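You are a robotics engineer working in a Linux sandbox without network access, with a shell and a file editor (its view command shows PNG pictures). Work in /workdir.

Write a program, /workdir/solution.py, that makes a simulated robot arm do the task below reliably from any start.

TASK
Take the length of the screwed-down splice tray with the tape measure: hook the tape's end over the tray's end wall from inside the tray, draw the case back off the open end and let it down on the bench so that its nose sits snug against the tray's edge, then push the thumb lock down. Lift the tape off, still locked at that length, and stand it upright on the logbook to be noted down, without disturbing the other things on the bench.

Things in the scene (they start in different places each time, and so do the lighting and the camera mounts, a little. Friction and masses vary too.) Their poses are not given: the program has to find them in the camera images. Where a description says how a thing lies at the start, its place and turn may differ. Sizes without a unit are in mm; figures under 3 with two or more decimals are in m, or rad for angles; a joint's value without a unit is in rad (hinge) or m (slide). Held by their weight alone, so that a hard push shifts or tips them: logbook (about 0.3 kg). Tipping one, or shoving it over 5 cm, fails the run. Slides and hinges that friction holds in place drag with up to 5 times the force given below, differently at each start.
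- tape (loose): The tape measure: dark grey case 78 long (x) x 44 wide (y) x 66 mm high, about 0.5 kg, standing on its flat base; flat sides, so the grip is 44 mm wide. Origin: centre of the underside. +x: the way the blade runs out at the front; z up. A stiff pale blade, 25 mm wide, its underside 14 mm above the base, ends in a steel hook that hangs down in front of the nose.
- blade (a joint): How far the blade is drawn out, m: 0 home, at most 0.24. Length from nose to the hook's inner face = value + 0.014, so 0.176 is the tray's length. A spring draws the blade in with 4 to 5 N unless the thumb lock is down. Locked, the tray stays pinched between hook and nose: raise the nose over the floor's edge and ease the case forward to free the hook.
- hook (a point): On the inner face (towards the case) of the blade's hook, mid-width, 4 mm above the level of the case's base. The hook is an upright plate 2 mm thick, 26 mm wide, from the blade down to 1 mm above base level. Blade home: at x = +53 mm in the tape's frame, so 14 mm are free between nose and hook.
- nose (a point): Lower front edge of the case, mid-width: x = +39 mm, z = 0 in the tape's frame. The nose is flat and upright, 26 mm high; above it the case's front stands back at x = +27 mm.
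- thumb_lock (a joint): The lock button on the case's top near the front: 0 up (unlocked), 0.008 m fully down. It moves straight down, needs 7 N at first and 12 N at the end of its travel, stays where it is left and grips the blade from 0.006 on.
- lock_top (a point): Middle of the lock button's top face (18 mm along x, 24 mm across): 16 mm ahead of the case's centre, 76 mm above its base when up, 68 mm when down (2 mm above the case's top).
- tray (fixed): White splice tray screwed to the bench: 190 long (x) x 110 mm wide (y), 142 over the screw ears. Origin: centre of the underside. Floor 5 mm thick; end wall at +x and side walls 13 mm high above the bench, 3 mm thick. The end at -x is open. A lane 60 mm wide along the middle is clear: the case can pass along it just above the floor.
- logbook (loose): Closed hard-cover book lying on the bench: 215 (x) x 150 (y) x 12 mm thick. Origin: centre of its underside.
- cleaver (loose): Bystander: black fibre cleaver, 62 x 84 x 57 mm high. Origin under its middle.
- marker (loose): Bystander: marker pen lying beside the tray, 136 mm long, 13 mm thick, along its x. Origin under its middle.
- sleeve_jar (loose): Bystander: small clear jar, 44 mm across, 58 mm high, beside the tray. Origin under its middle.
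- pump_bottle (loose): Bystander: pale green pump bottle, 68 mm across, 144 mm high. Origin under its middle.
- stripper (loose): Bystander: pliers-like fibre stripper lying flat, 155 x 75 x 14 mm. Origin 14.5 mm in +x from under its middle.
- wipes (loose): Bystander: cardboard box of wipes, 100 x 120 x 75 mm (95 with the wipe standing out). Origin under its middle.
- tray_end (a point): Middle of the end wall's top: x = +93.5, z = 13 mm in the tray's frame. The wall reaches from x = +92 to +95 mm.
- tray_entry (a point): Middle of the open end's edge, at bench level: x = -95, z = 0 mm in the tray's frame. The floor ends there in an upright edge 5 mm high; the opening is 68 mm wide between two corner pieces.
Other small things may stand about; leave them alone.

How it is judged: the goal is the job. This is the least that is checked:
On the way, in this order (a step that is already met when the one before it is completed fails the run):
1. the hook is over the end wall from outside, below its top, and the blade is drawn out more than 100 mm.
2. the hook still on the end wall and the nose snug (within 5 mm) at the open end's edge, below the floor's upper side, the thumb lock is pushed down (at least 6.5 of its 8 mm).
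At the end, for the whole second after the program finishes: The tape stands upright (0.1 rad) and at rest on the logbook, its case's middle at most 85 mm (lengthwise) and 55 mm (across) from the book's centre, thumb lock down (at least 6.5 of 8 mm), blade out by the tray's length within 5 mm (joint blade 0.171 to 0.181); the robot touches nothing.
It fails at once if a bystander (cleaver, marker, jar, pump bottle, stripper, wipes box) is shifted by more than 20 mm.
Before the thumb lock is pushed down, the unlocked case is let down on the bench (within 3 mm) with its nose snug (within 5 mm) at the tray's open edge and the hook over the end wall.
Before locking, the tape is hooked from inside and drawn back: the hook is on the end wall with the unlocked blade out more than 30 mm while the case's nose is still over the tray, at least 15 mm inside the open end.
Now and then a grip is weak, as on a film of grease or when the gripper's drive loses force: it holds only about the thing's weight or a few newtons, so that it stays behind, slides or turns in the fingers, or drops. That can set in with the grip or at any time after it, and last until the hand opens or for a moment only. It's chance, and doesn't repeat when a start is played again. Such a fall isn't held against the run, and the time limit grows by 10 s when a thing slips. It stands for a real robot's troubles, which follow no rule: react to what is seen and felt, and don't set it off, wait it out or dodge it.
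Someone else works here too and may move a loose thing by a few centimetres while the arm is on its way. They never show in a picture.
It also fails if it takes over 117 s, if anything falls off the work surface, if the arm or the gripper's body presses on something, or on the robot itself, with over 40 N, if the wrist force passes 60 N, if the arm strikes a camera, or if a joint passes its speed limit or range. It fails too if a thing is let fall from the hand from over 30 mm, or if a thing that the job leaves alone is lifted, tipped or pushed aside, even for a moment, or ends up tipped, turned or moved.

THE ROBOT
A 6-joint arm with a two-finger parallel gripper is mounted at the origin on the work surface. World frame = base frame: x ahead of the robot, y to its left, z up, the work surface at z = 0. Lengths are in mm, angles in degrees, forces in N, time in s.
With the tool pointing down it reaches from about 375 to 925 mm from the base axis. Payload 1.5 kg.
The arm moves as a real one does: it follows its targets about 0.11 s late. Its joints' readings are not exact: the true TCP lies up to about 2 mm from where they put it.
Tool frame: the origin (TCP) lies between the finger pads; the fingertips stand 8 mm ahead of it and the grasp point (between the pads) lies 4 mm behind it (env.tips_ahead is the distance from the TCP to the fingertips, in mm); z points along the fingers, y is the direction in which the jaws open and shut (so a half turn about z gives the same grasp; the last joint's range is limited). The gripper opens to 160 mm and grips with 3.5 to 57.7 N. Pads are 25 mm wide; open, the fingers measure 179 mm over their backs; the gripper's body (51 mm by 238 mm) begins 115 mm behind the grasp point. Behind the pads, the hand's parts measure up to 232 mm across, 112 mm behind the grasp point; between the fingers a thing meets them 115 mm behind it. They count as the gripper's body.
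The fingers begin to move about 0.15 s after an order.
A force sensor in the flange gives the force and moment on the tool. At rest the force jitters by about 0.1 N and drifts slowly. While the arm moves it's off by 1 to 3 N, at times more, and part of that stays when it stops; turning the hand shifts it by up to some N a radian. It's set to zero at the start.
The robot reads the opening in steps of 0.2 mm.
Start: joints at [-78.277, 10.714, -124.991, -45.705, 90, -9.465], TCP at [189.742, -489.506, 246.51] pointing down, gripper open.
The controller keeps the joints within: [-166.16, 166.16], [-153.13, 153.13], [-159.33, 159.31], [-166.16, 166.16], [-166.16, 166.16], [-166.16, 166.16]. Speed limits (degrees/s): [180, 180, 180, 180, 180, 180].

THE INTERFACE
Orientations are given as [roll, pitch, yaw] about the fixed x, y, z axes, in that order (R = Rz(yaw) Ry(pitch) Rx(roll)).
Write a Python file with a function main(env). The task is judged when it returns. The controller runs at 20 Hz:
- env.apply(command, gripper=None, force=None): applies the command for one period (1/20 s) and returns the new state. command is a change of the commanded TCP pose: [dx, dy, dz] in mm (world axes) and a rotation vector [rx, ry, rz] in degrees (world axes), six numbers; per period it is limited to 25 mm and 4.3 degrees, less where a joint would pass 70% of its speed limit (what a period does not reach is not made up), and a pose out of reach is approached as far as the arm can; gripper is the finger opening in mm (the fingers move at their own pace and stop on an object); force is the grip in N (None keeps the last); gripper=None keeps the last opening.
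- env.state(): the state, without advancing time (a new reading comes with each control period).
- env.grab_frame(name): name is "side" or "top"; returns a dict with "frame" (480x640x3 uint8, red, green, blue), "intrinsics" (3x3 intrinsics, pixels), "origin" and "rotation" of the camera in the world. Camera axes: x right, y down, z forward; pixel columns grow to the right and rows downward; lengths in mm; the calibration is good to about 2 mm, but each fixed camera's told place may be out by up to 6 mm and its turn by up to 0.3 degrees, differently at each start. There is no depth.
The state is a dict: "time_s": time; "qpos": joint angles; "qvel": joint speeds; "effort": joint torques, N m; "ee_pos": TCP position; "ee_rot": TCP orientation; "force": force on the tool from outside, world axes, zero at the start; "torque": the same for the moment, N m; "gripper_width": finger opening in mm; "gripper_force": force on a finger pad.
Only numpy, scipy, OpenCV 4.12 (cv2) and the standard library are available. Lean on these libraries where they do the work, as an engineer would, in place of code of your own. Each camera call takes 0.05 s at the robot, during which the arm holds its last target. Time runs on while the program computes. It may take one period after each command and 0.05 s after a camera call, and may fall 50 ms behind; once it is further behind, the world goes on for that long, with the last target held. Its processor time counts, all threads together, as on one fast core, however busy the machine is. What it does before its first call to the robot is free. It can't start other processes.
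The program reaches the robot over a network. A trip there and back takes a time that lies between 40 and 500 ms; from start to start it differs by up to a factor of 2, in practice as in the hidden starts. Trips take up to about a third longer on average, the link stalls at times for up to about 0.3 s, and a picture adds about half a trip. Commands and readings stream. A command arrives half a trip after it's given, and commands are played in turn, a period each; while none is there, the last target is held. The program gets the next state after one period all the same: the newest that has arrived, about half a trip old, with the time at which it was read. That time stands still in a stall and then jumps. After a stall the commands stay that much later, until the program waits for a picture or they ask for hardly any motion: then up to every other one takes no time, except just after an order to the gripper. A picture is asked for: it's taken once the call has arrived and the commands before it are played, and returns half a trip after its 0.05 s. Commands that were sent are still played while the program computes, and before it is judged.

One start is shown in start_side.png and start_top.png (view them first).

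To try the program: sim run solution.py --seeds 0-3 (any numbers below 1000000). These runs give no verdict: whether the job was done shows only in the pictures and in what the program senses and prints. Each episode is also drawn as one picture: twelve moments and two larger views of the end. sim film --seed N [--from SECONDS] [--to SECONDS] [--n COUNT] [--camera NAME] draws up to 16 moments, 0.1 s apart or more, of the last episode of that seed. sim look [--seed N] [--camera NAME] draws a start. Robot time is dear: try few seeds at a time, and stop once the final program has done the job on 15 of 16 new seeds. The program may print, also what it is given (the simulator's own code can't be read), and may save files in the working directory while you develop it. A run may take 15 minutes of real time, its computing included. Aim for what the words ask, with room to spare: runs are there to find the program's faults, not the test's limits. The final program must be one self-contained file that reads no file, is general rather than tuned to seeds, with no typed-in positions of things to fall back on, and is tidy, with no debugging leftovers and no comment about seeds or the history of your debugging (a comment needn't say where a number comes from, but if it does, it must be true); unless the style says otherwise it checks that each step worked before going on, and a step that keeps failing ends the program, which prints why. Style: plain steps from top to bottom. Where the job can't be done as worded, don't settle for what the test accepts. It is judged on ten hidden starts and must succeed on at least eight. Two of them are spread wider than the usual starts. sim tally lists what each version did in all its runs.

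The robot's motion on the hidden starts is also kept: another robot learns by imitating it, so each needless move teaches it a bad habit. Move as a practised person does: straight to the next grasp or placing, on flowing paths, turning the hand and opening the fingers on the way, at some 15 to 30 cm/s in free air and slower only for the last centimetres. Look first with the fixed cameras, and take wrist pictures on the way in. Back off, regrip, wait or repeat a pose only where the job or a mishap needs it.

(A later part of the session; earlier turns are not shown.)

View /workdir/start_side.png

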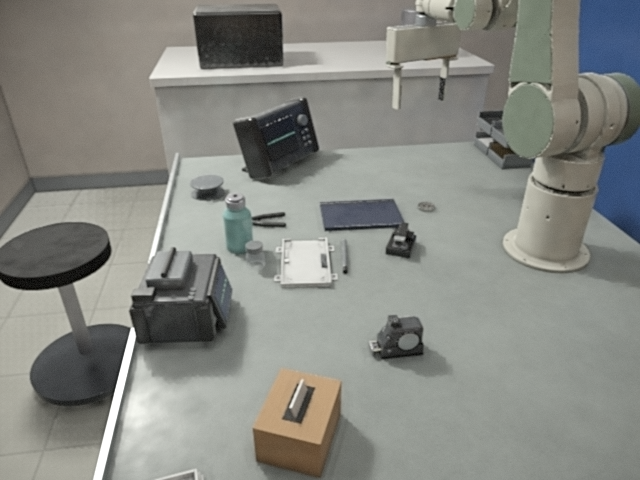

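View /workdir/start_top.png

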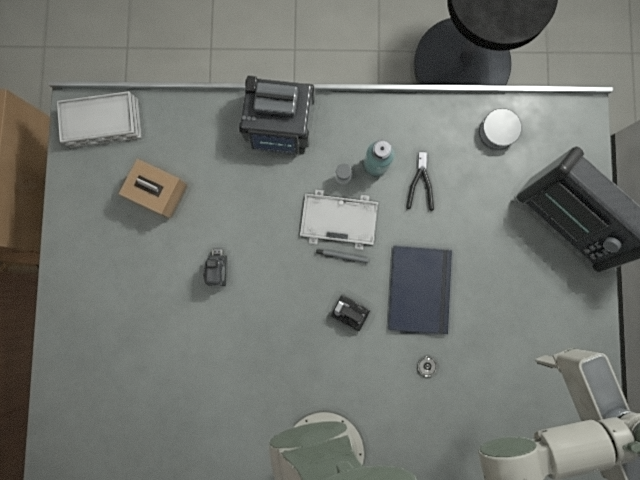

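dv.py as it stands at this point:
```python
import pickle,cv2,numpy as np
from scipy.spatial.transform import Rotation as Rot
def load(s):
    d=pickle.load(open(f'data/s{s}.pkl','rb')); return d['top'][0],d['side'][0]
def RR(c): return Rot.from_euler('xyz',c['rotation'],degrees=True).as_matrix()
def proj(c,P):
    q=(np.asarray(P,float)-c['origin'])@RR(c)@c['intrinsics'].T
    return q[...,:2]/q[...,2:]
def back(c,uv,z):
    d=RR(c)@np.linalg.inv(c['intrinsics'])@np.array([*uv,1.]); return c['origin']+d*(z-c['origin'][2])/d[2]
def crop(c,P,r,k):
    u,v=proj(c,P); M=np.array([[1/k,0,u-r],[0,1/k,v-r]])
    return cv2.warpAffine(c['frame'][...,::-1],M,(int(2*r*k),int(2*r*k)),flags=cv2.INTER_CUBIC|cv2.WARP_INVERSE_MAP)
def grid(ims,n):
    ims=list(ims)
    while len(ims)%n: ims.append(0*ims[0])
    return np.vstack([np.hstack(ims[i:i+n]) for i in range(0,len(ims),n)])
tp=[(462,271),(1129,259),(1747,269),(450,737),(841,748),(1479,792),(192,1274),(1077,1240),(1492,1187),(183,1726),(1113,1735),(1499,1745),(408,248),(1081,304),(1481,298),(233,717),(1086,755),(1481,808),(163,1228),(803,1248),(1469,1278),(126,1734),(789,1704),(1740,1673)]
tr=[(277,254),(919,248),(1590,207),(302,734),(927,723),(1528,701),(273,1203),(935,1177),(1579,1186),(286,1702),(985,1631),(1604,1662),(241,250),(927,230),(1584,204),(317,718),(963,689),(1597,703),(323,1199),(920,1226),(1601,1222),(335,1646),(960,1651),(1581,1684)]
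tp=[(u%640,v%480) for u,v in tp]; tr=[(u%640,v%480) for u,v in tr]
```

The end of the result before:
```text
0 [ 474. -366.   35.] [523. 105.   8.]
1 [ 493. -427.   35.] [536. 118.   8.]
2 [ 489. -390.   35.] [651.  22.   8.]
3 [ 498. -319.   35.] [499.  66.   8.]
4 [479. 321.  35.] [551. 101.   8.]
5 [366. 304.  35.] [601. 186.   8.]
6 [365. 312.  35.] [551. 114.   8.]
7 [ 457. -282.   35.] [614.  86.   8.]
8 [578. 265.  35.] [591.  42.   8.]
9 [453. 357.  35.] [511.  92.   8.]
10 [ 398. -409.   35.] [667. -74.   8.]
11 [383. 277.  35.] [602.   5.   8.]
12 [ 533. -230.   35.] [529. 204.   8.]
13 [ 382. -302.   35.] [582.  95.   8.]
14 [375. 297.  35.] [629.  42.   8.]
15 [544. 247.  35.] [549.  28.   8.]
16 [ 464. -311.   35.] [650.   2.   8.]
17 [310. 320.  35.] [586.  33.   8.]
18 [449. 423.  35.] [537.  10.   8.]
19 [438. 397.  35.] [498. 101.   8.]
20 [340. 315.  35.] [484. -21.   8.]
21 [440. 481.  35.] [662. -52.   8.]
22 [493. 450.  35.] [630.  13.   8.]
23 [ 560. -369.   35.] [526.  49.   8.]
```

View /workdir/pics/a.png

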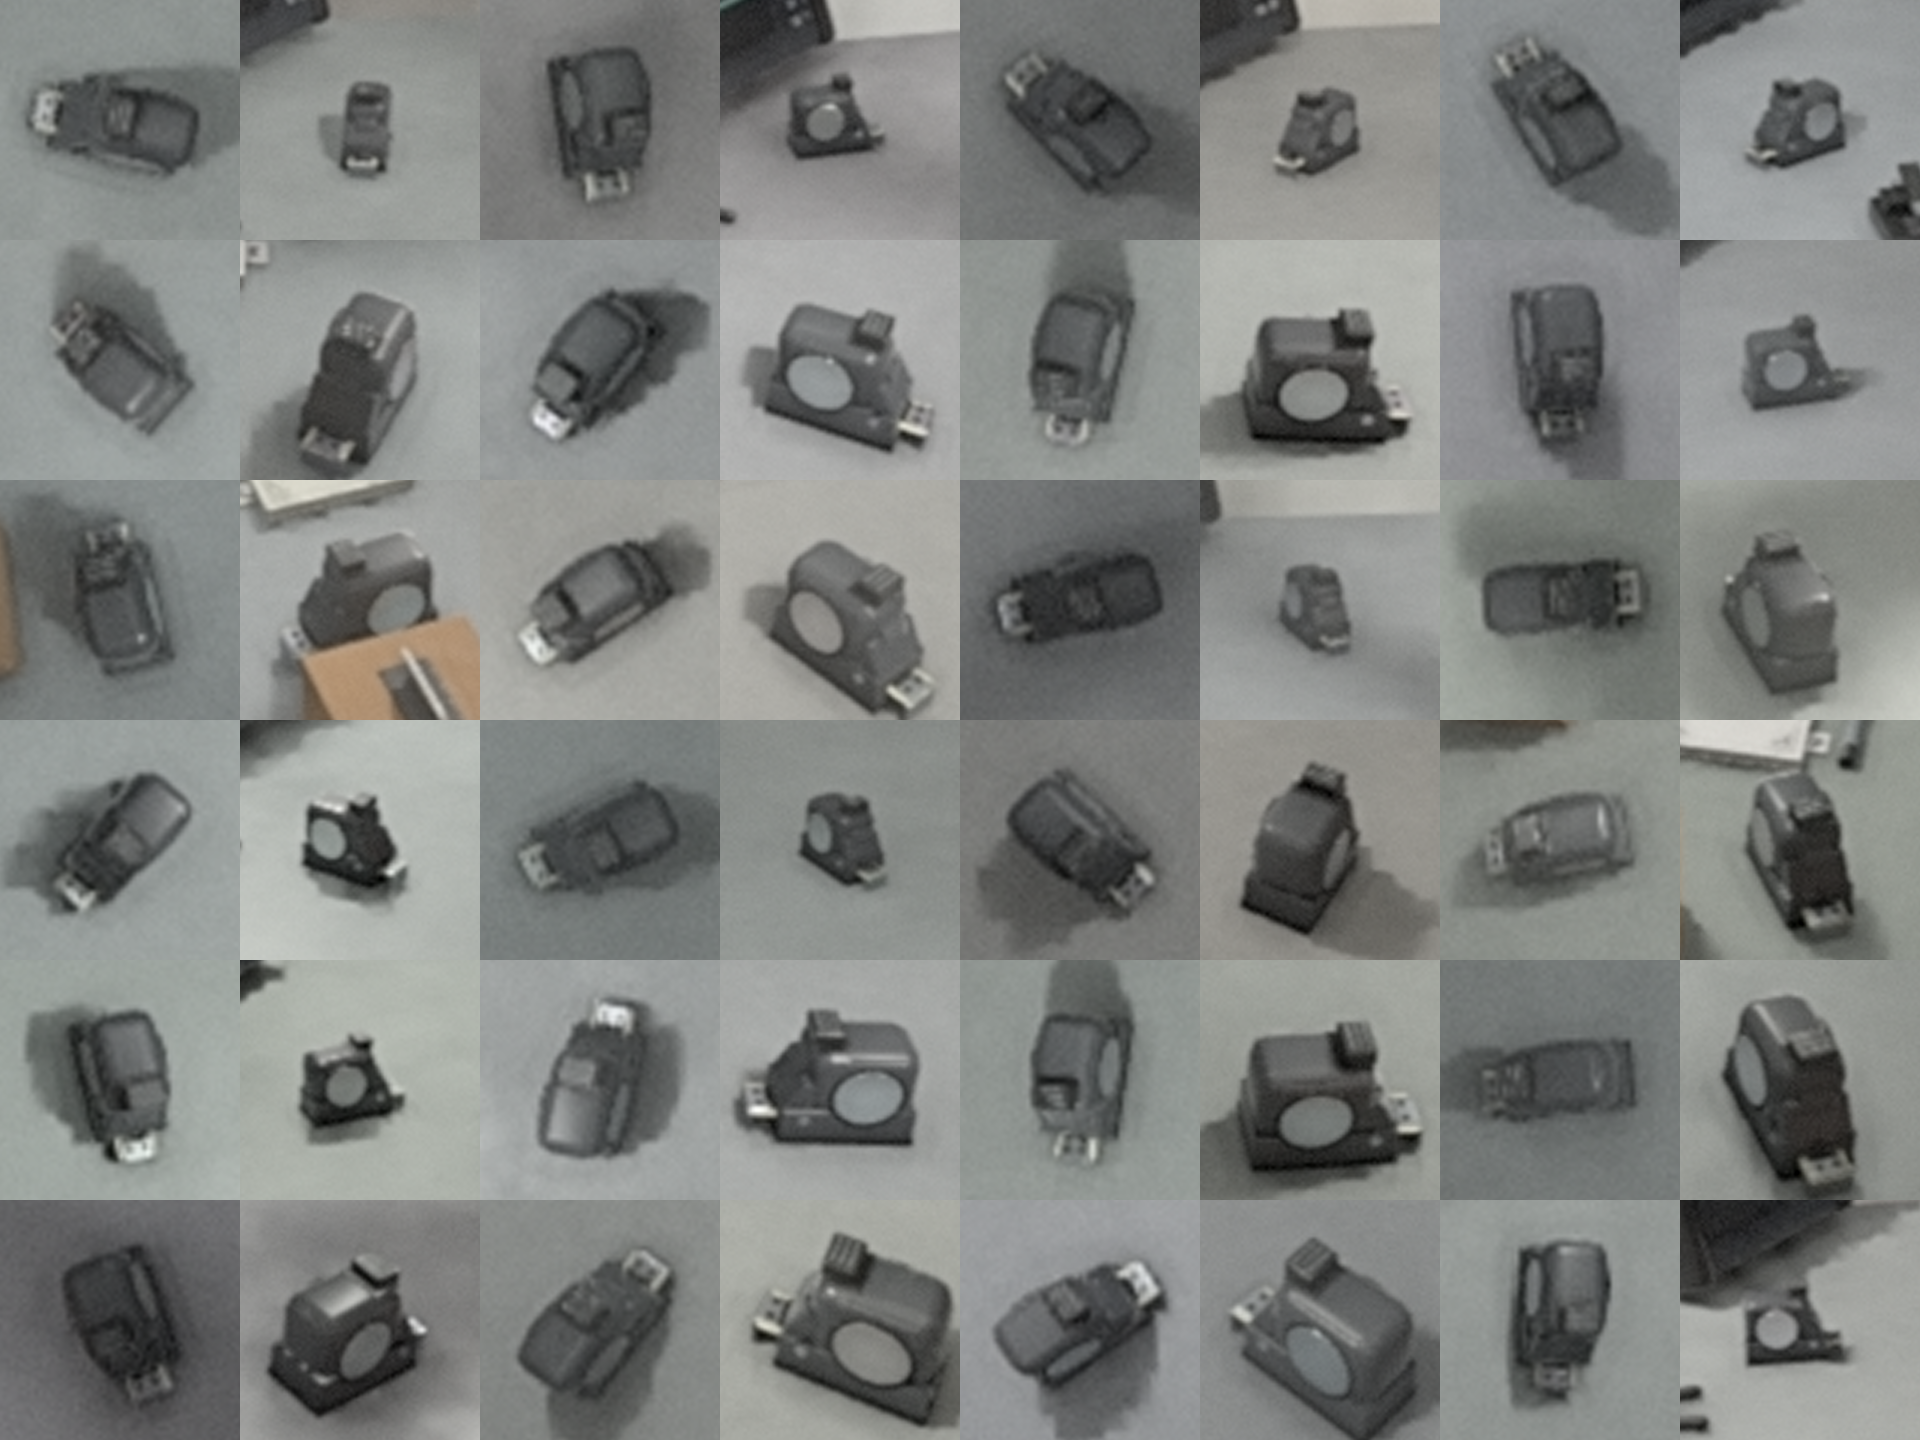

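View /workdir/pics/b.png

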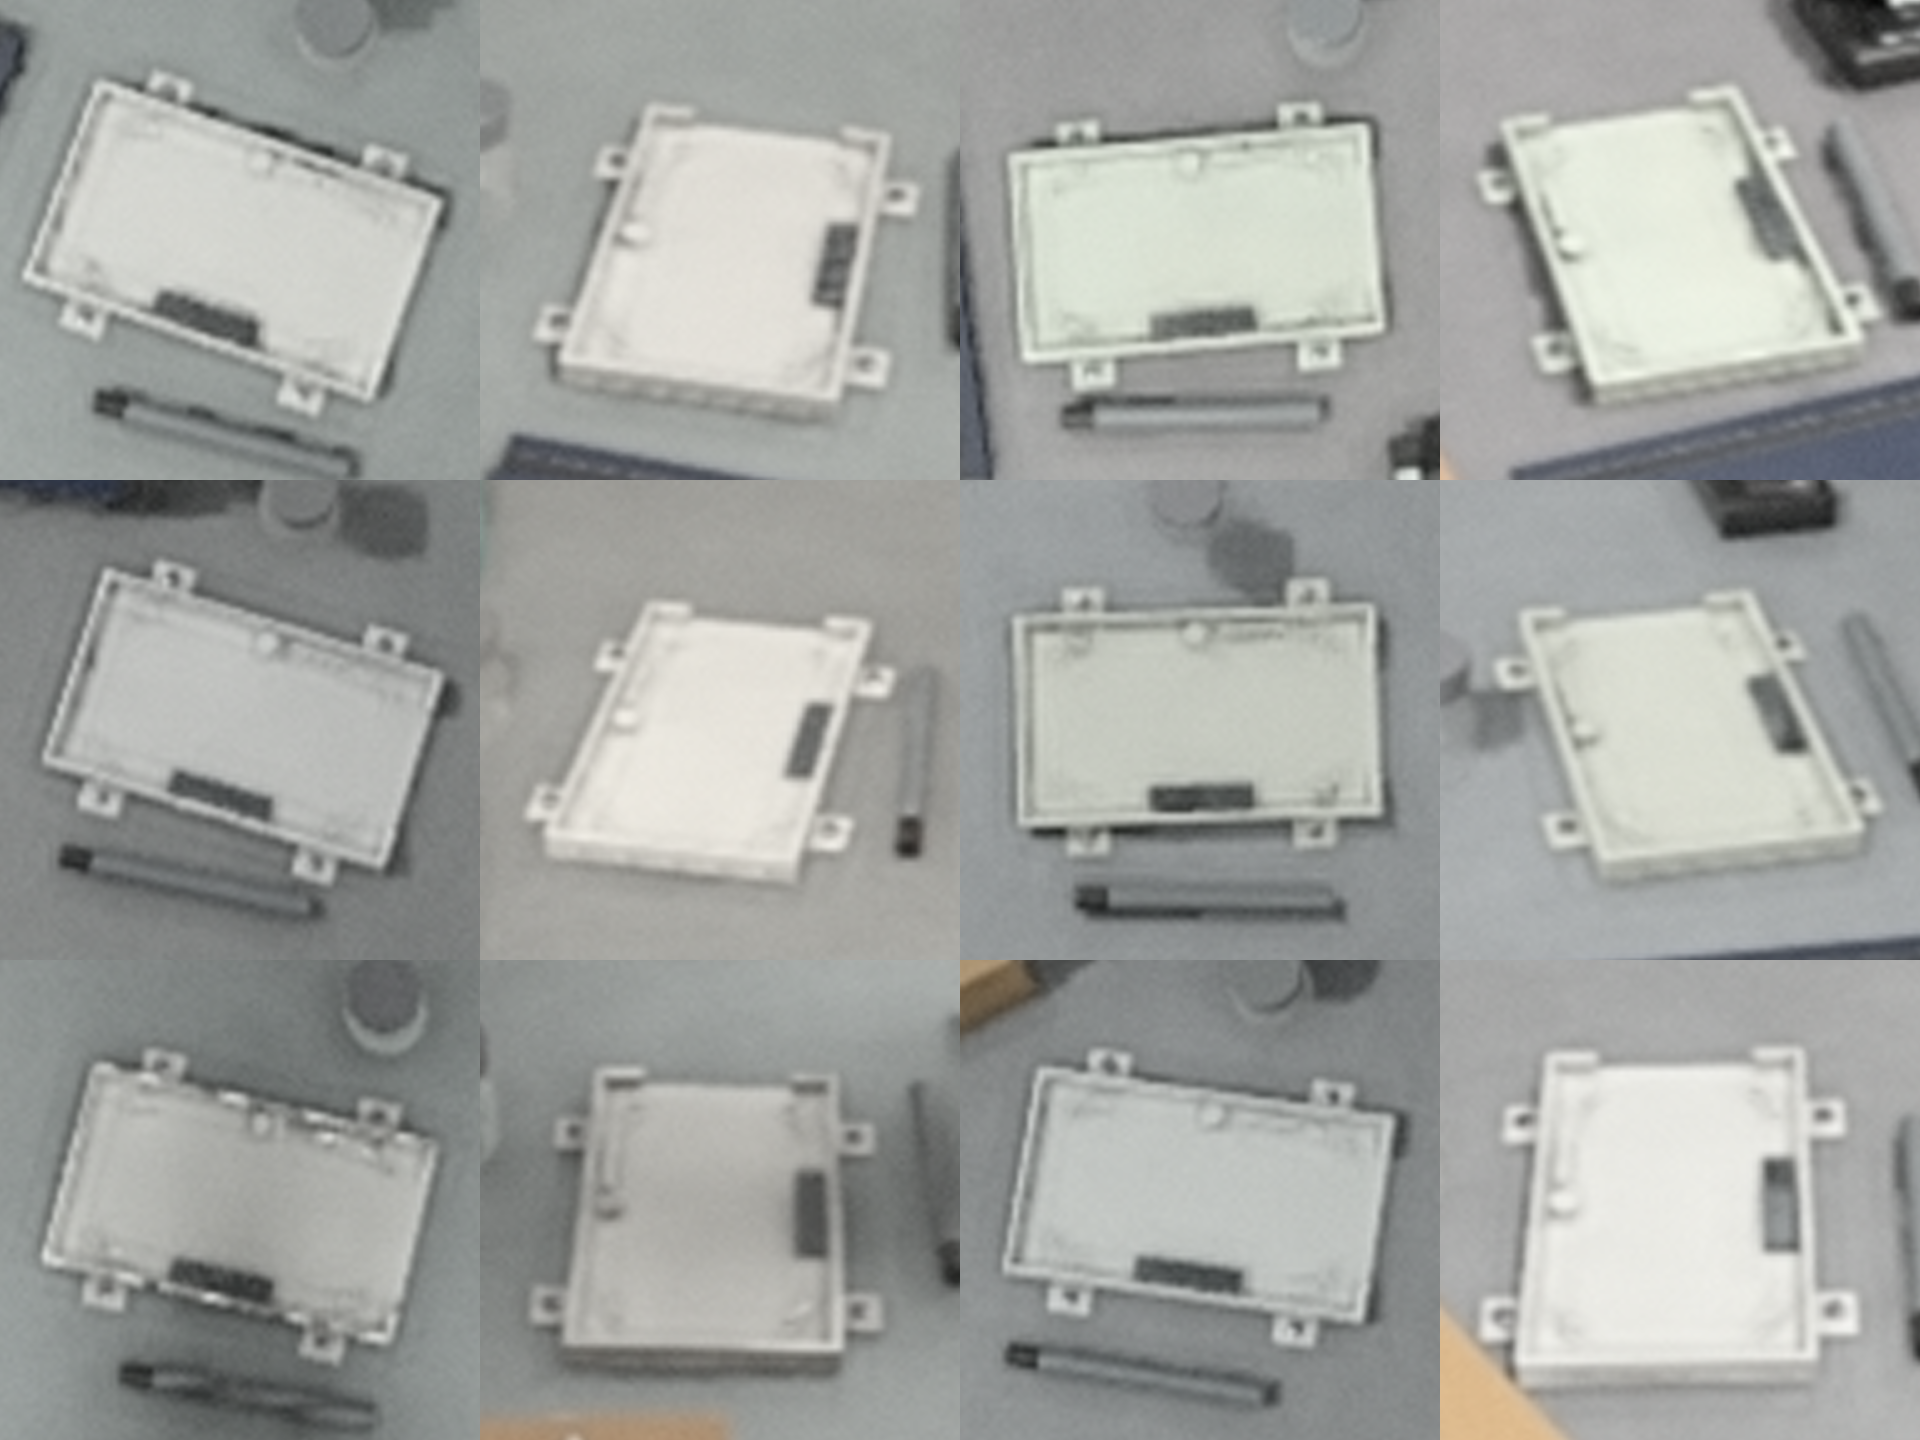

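```bash
cd /workdir; cat > vis.py <<'E'
import itertools

import cv2
import numpy as np
from scipy import ndimage, optimize
from scipy.spatial.transform import Rotation

cv2.setNumThreads(1)
UP = np.array([0.0, 0.0, 1.0])


def turn(yaw, pitch=0.0):
    return Rotation.from_euler("yz", [pitch, yaw], degrees=True).as_matrix()


def wrap(angle):
    return (angle + 180.0) % 360.0 - 180.0


def box(xs, ys, zs):
    return np.array(list(itertools.product(xs, ys, zs)), float)


def tape_shape(p=(-6,33,20,10,6,-38,27,44,12,21.5,16)):
    dx,dz,dr,rr,ry,xb,xf,zs,zb,w,zbl=p
    arc = np.radians([0, 30, 60, 90])
    shoulders = [box((xb + rr * (1 - np.cos(a)), xf - ry * (1 - np.cos(a))),
                     np.array([-1, 1]) * (w - ry * (1 - np.cos(a))), [66 - rr * (1 - np.sin(a))]) for a in arc]
    ring = np.linspace(0, 2 * np.pi, 20, endpoint=False)
    disc = np.c_[dx + dr * np.cos(ring), 0 * ring, dz + dr * np.sin(ring)]
    return dict(
        solids=[(box((-39, 39), (-22, 22), (0, zb)), -1),
                (np.vstack(shoulders + [box((xb, xf), (-w, w), [zb])]), -1),
                (np.vstack([box((20, 39), (-w, w), (zb, 26)), box([xf], (-w, w), [zs])]), -1),
                (box((7, 25), (-12, 12), (66, 76)), -1),
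                (box((39, 55), (-13, 13), (14, zbl)), 1)],
        patches=[(disc + [0, 22 * s, 0], 1, np.array([0, s, 0])) for s in (-1, 1)])


TAPE = tape_shape()
TRAY = dict(
    solids=[(box((-95, 95), (-55, 55), (0, 5)), 1), (box((92, 95), (-55, 55), (0, 13)), 1)]
    + [(box((-95, 95), (52 * s, 55 * s), (0, 13)), 1) for s in (-1, 1)]
    + [(box((-95, -92), (34 * s, 55 * s), (0, 13)), 1) for s in (-1, 1)]
    + [(box((48 * e, 70 * e), (50 * s, 71 * s), (0, 3)), 1) for s in (-1, 1) for e in (-1, 1)],
    patches=[(box((-27, 27), (36, 50), [11]), -1, UP)])
BOOK = dict(solids=[(box((-107.5, 107.5), (-75, 75), (0, 12)), -1)], patches=[])


class View:
    def __init__(self, shot):
        self.image = shot["frame"]
        self.origin = np.array(shot["origin"], float)
        self.matrix = shot["intrinsics"] @ Rotation.from_euler("xyz", shot["rotation"], degrees=True).as_matrix().T
        self.grey = np.log(self.image.astype(np.float32).mean(axis=2) + 10)
        self.fine = edge_field(self.grey, 0.6, 0.08)
        self.coarse = edge_field(self.grey, 1.2, 0.03)

    def project(self, points):
        q = (points - self.origin) @ self.matrix.T
        return q[..., :2] / q[..., 2:]

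    def at_height(self, pixel, z):
        ray = np.linalg.solve(self.matrix, [*pixel, 1.0])
        return self.origin + ray * (z - self.origin[2]) / ray[2]

    def outline(self, shape, place, rot, spacing=1.5):
        eye = rot.T @ (self.origin - place)
        eye /= np.linalg.norm(eye)
        parts = shape["solids"] + [(c, tone) for c, tone, normal in shape["patches"] if normal @ eye > 0.25]
        points, normals, owners, hulls = [], [], [], []
        for index, (corners, tone) in enumerate(parts):
            pixels = self.project(corners @ rot.T + place)
            a = cv2.convexHull(pixels.astype(np.float32), returnPoints=False)[:, 0]
            b = np.roll(a, -1)
            sides = pixels[b] - pixels[a]
            lengths = np.hypot(*sides.T)
            inward = sides[:, ::-1] * [-1, 1] / lengths[:, None]
            ends = np.cumsum(lengths)
            along = np.arange(spacing / 2, ends[-1], spacing)
            k = np.searchsorted(ends, along)
            share = ((ends[k] - along) / lengths[k])[:, None]
            points.append(corners[a[k]] * share + corners[b[k]] * (1 - share))
            normals.append(tone * inward[k])
            owners.append(np.full(len(k), index))
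            hulls.append((inward, np.sum(inward * pixels[a], axis=1)))
        points, normals, owners = map(np.concatenate, (points, normals, owners))
        pixels = self.project(points @ rot.T + place)
        solids = len(shape["solids"])
        seen = np.ones(len(points), bool)
        for index, (inward, level) in enumerate(hulls[:solids]):
            inside = (pixels @ inward.T - level).min(axis=1) > 0.05
            seen &= ~inside | (owners == index) | (owners >= solids)
        return points[seen], normals[seen]


def edge_field(grey, blur, faint):
    smooth = cv2.GaussianBlur(grey, (0, 0), blur)
    gx, gy = (cv2.Scharr(smooth, -1, i, 1 - i, scale=1 / 32) for i in (1, 0))
    size = cv2.magnitude(gx, gy) + faint
    return cv2.merge([gx / size, gy / size])


def agreement(field, pixels, normals):
    pixels = pixels.astype(np.float32).reshape(-1, len(normals), 2)
    found = cv2.remap(field, pixels, None, cv2.INTER_CUBIC)
    return found.reshape(len(pixels), -1) @ normals.astype(np.float32).ravel() / len(normals)


def search(view, shape, place, yaws, reach, step, field):
    offsets = np.arange(-reach, reach + step / 2, step)
    shifts = np.array(list(itertools.product(offsets, offsets)))
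    best = []
    for yaw in yaws:
        rot = turn(yaw)
        points, normals = view.outline(shape, place, rot)
        scores = agreement(field, view.project(points @ rot.T + place) + shifts[:, None], normals)
        best.append((scores.max(), view.at_height(view.project(place) + shifts[scores.argmax()], place[2]), yaw))
    return best


def refine(view, shape, place, yaw):
    points, normals = view.outline(shape, place, turn(yaw), 0.7)
    def cost(d):
        return -agreement(view.fine, view.project(points @ turn(yaw + d[2]).T + place + [d[0], d[1], 0]), normals)[0]
    r = optimize.minimize(cost, np.zeros(3), method="Nelder-Mead",
                          options=dict(initial_simplex=np.vstack([np.zeros(3), 2 * np.eye(3)]), xatol=0.1, fatol=1e-3))
    return -r.fun, place + [r.x[0], r.x[1], 0], yaw + r.x[2]
E
cat > t1.py <<'E'
from dv import *
from vis import *
import time
def draw(c,v,shape,pl,yaw,r,k,zc,pitch=0):
    C=pl+[0,0,zc]; im=crop(c,C,r,k).copy(); pts,n=v.outline(shape,pl,turn(yaw,pitch))
    for p in (v.project(pts@turn(yaw,pitch).T+pl)-v.project(C)+r)*k: cv2.circle(im,tuple(np.round(p).astype(int)),1,(0,0,255),-1)
    return im
if __name__=='__main__':
  a=[];b=[];R=[]
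  f=lambda L:max(L,key=lambda x:x[0])
  for s in range(24):
    t,sd=load(s); T,S=View(t),View(sd)
    P=back(t,tp[s],35)*[1,1,0]; Q=back(t,tr[s],8)*[1,1,0]
    t0=time.time()
    A=search(T,TAPE,P,range(0,360,10),8,1,T.coarse);B=search(S,TAPE,P,range(0,360,10),12,1,S.coarse)
    sc=np.array([x[0]+y[0] for x,y in zip(A,B)]);i=sc.argmax()
    r1=refine(T,TAPE,*A[i][1:]);r2=refine(S,TAPE,*B[i][1:]);r1=refine(T,TAPE,*r1[1:]);r2=refine(S,TAPE,*r2[1:]);t1=time.time()-t0
    q1=refine(T,TRAY,*f(search(T,TRAY,Q,range(60,120,3),4,1,T.coarse))[1:]);q2=refine(S,TRAY,*f(search(S,TRAY,q1[1],[q1[2]],10,1,S.coarse))[1:])
    print(s,'%.2f flip %.2f | %.2f %.2f'%(sc[i],np.roll(sc,-i)[6:-6].max(),r1[0],r2[0]),(r2[1]-r1[1]).round(1)[:2],round(r2[2]-r1[2],1),'| %.2f %.2f'%(q1[0],q2[0]),(q2[1]-q1[1]).round(1)[:2],round(q1[2],1),round(q2[2]-q1[2],1),round(t1,2))
    R.append((r1,r2,q1,q2))
    a+=[draw(t,T,TAPE,*r1[1:],30,4,35),draw(sd,S,TAPE,*r2[1:],40,3,35)]
    if s<6:b+=[draw(t,T,TRAY,*q1[1:],48,5,0),draw(sd,S,TRAY,*q2[1:],48,5,0)]
  pickle.dump(R,open('data/R.pk','wb'))
  cv2.imwrite('pics/a.png',grid(a,8));cv2.imwrite('pics/b.png',grid(b,4))
E
python3 t1.py
```

View /workdir/pics/a.png

```text
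0 1.44 flip 1.27 | 0.52 0.64 [-3.9 17.6] -1.9 | 0.67 0.48 [-5.9 -0.7] 70.4 0.2 0.1
1 1.25 flip 0.96 | 0.62 0.55 [  2.5 -13.4] -4.2 | 0.70 0.54 [  3.8 -11.2] 93.8 0.1 0.09
2 1.27 flip 1.06 | 0.58 0.56 [ 6.3 22.5] 7.4 | 0.72 0.58 [1.2 7.2] 73.5 0.1 0.09
3 1.32 flip 1.10 | 0.60 0.59 [-1.7 -2.9] 11.3 | 0.66 0.47 [-2.8 -2. ] 93.3 -0.2 0.09
4 1.27 flip 1.04 | 0.46 0.54 [5.1 6.7] -0.4 | 0.68 0.39 [5.2 1.2] 77.2 0.8 0.12
5 1.22 flip 0.95 | 0.55 0.49 [-0.3 -1.1] 1.3 | 0.70 0.52 [ 0.1 -1.6] 81.1 0.3 0.12
6 1.31 flip 1.04 | 0.55 0.55 [2.3 6. ] -0.7 | 0.66 0.41 [ 0.2 -6.7] 85.2 -0.0 0.12
7 1.24 flip 1.06 | 0.60 0.52 [ 3.2 -2. ] -5.5 | 0.71 0.46 [ 2.1 -1.9] 79.1 -0.1 0.1
8 0.84 flip 0.75 | 0.50 0.30 [-2.3 -4.9] 12.8 | 0.71 0.44 [ -4.6 -16.7] 101.5 -0.1 0.12
9 1.35 flip 0.97 | 0.64 0.45 [-3.3  7.6] 0.2 | 0.66 0.41 [-3.7  7.3] 101.1 0.4 0.13
10 1.33 flip 1.11 | 0.60 0.52 [ 3.9 18.2] -4.3 | 0.70 0.38 [-0.5  5.9] 75.6 0.3 0.1
11 1.29 flip 1.09 | 0.63 0.46 [11.  -3.9] 1.0 | 0.68 0.39 [  9.5 -16.1] 71.0 -0.0 0.12
12 1.35 flip 1.15 | 0.58 0.56 [ 5.7 -6.7] -9.7 | 0.70 0.40 [ -1.8 -14.4] 76.9 0.6 0.1
13 1.36 flip 1.11 | 0.54 0.58 [-7.2 -5.1] -7.1 | 0.64 0.45 [-8.5 -9.1] 80.4 -0.0 0.1
14 1.39 flip 1.09 | 0.58 0.60 [ 5.8 -3.7] 2.5 | 0.73 0.45 [ 5.2 -9.5] 104.6 -0.1 0.12
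15 1.25 flip 1.11 | 0.51 0.56 [-0.5  6.7] -1.2 | 0.69 0.44 [ -5.8 -10.2] 71.8 -0.4 0.12
16 1.42 flip 1.15 | 0.62 0.60 [ 9.2 -7.6] -5.7 | 0.68 0.38 [  5.6 -15.3] 83.7 0.1 0.1
17 1.33 flip 0.88 | 0.60 0.50 [  2.6 -11. ] 1.2 | 0.63 0.43 [  5.1 -16.6] 84.6 0.1 0.13
18 1.24 flip 0.98 | 0.53 0.44 [0.6 8. ] 4.0 | 0.73 0.39 [-0.9  2.7] 73.1 0.4 0.14
19 1.27 flip 1.10 | 0.56 0.57 [ 3.3 -3.5] -1.7 | 0.70 0.42 [ -0.4 -17.9] 72.5 -0.3 0.13
20 1.38 flip 1.07 | 0.63 0.53 [6.1 1.6] 0.6 | 0.71 0.46 [ 5.3 -6.8] 91.2 -0.0 0.13
21 1.20 flip 0.90 | 0.58 0.51 [-10.7  -6.7] 1.3 | 0.61 0.35 [-10.9  -3.8] 73.2 0.2 0.15
22 1.26 flip 0.94 | 0.63 0.50 [-3.7 -1.5] 0.9 | 0.72 0.51 [-1.6 -1.9] 96.0 0.3 0.14
23 1.15 flip 1.05 | 0.63 0.47 [ 3.2 -2. ] 0.7 | 0.69 0.41 [-3.1 -9.6] 74.2 0.1 0.1
```

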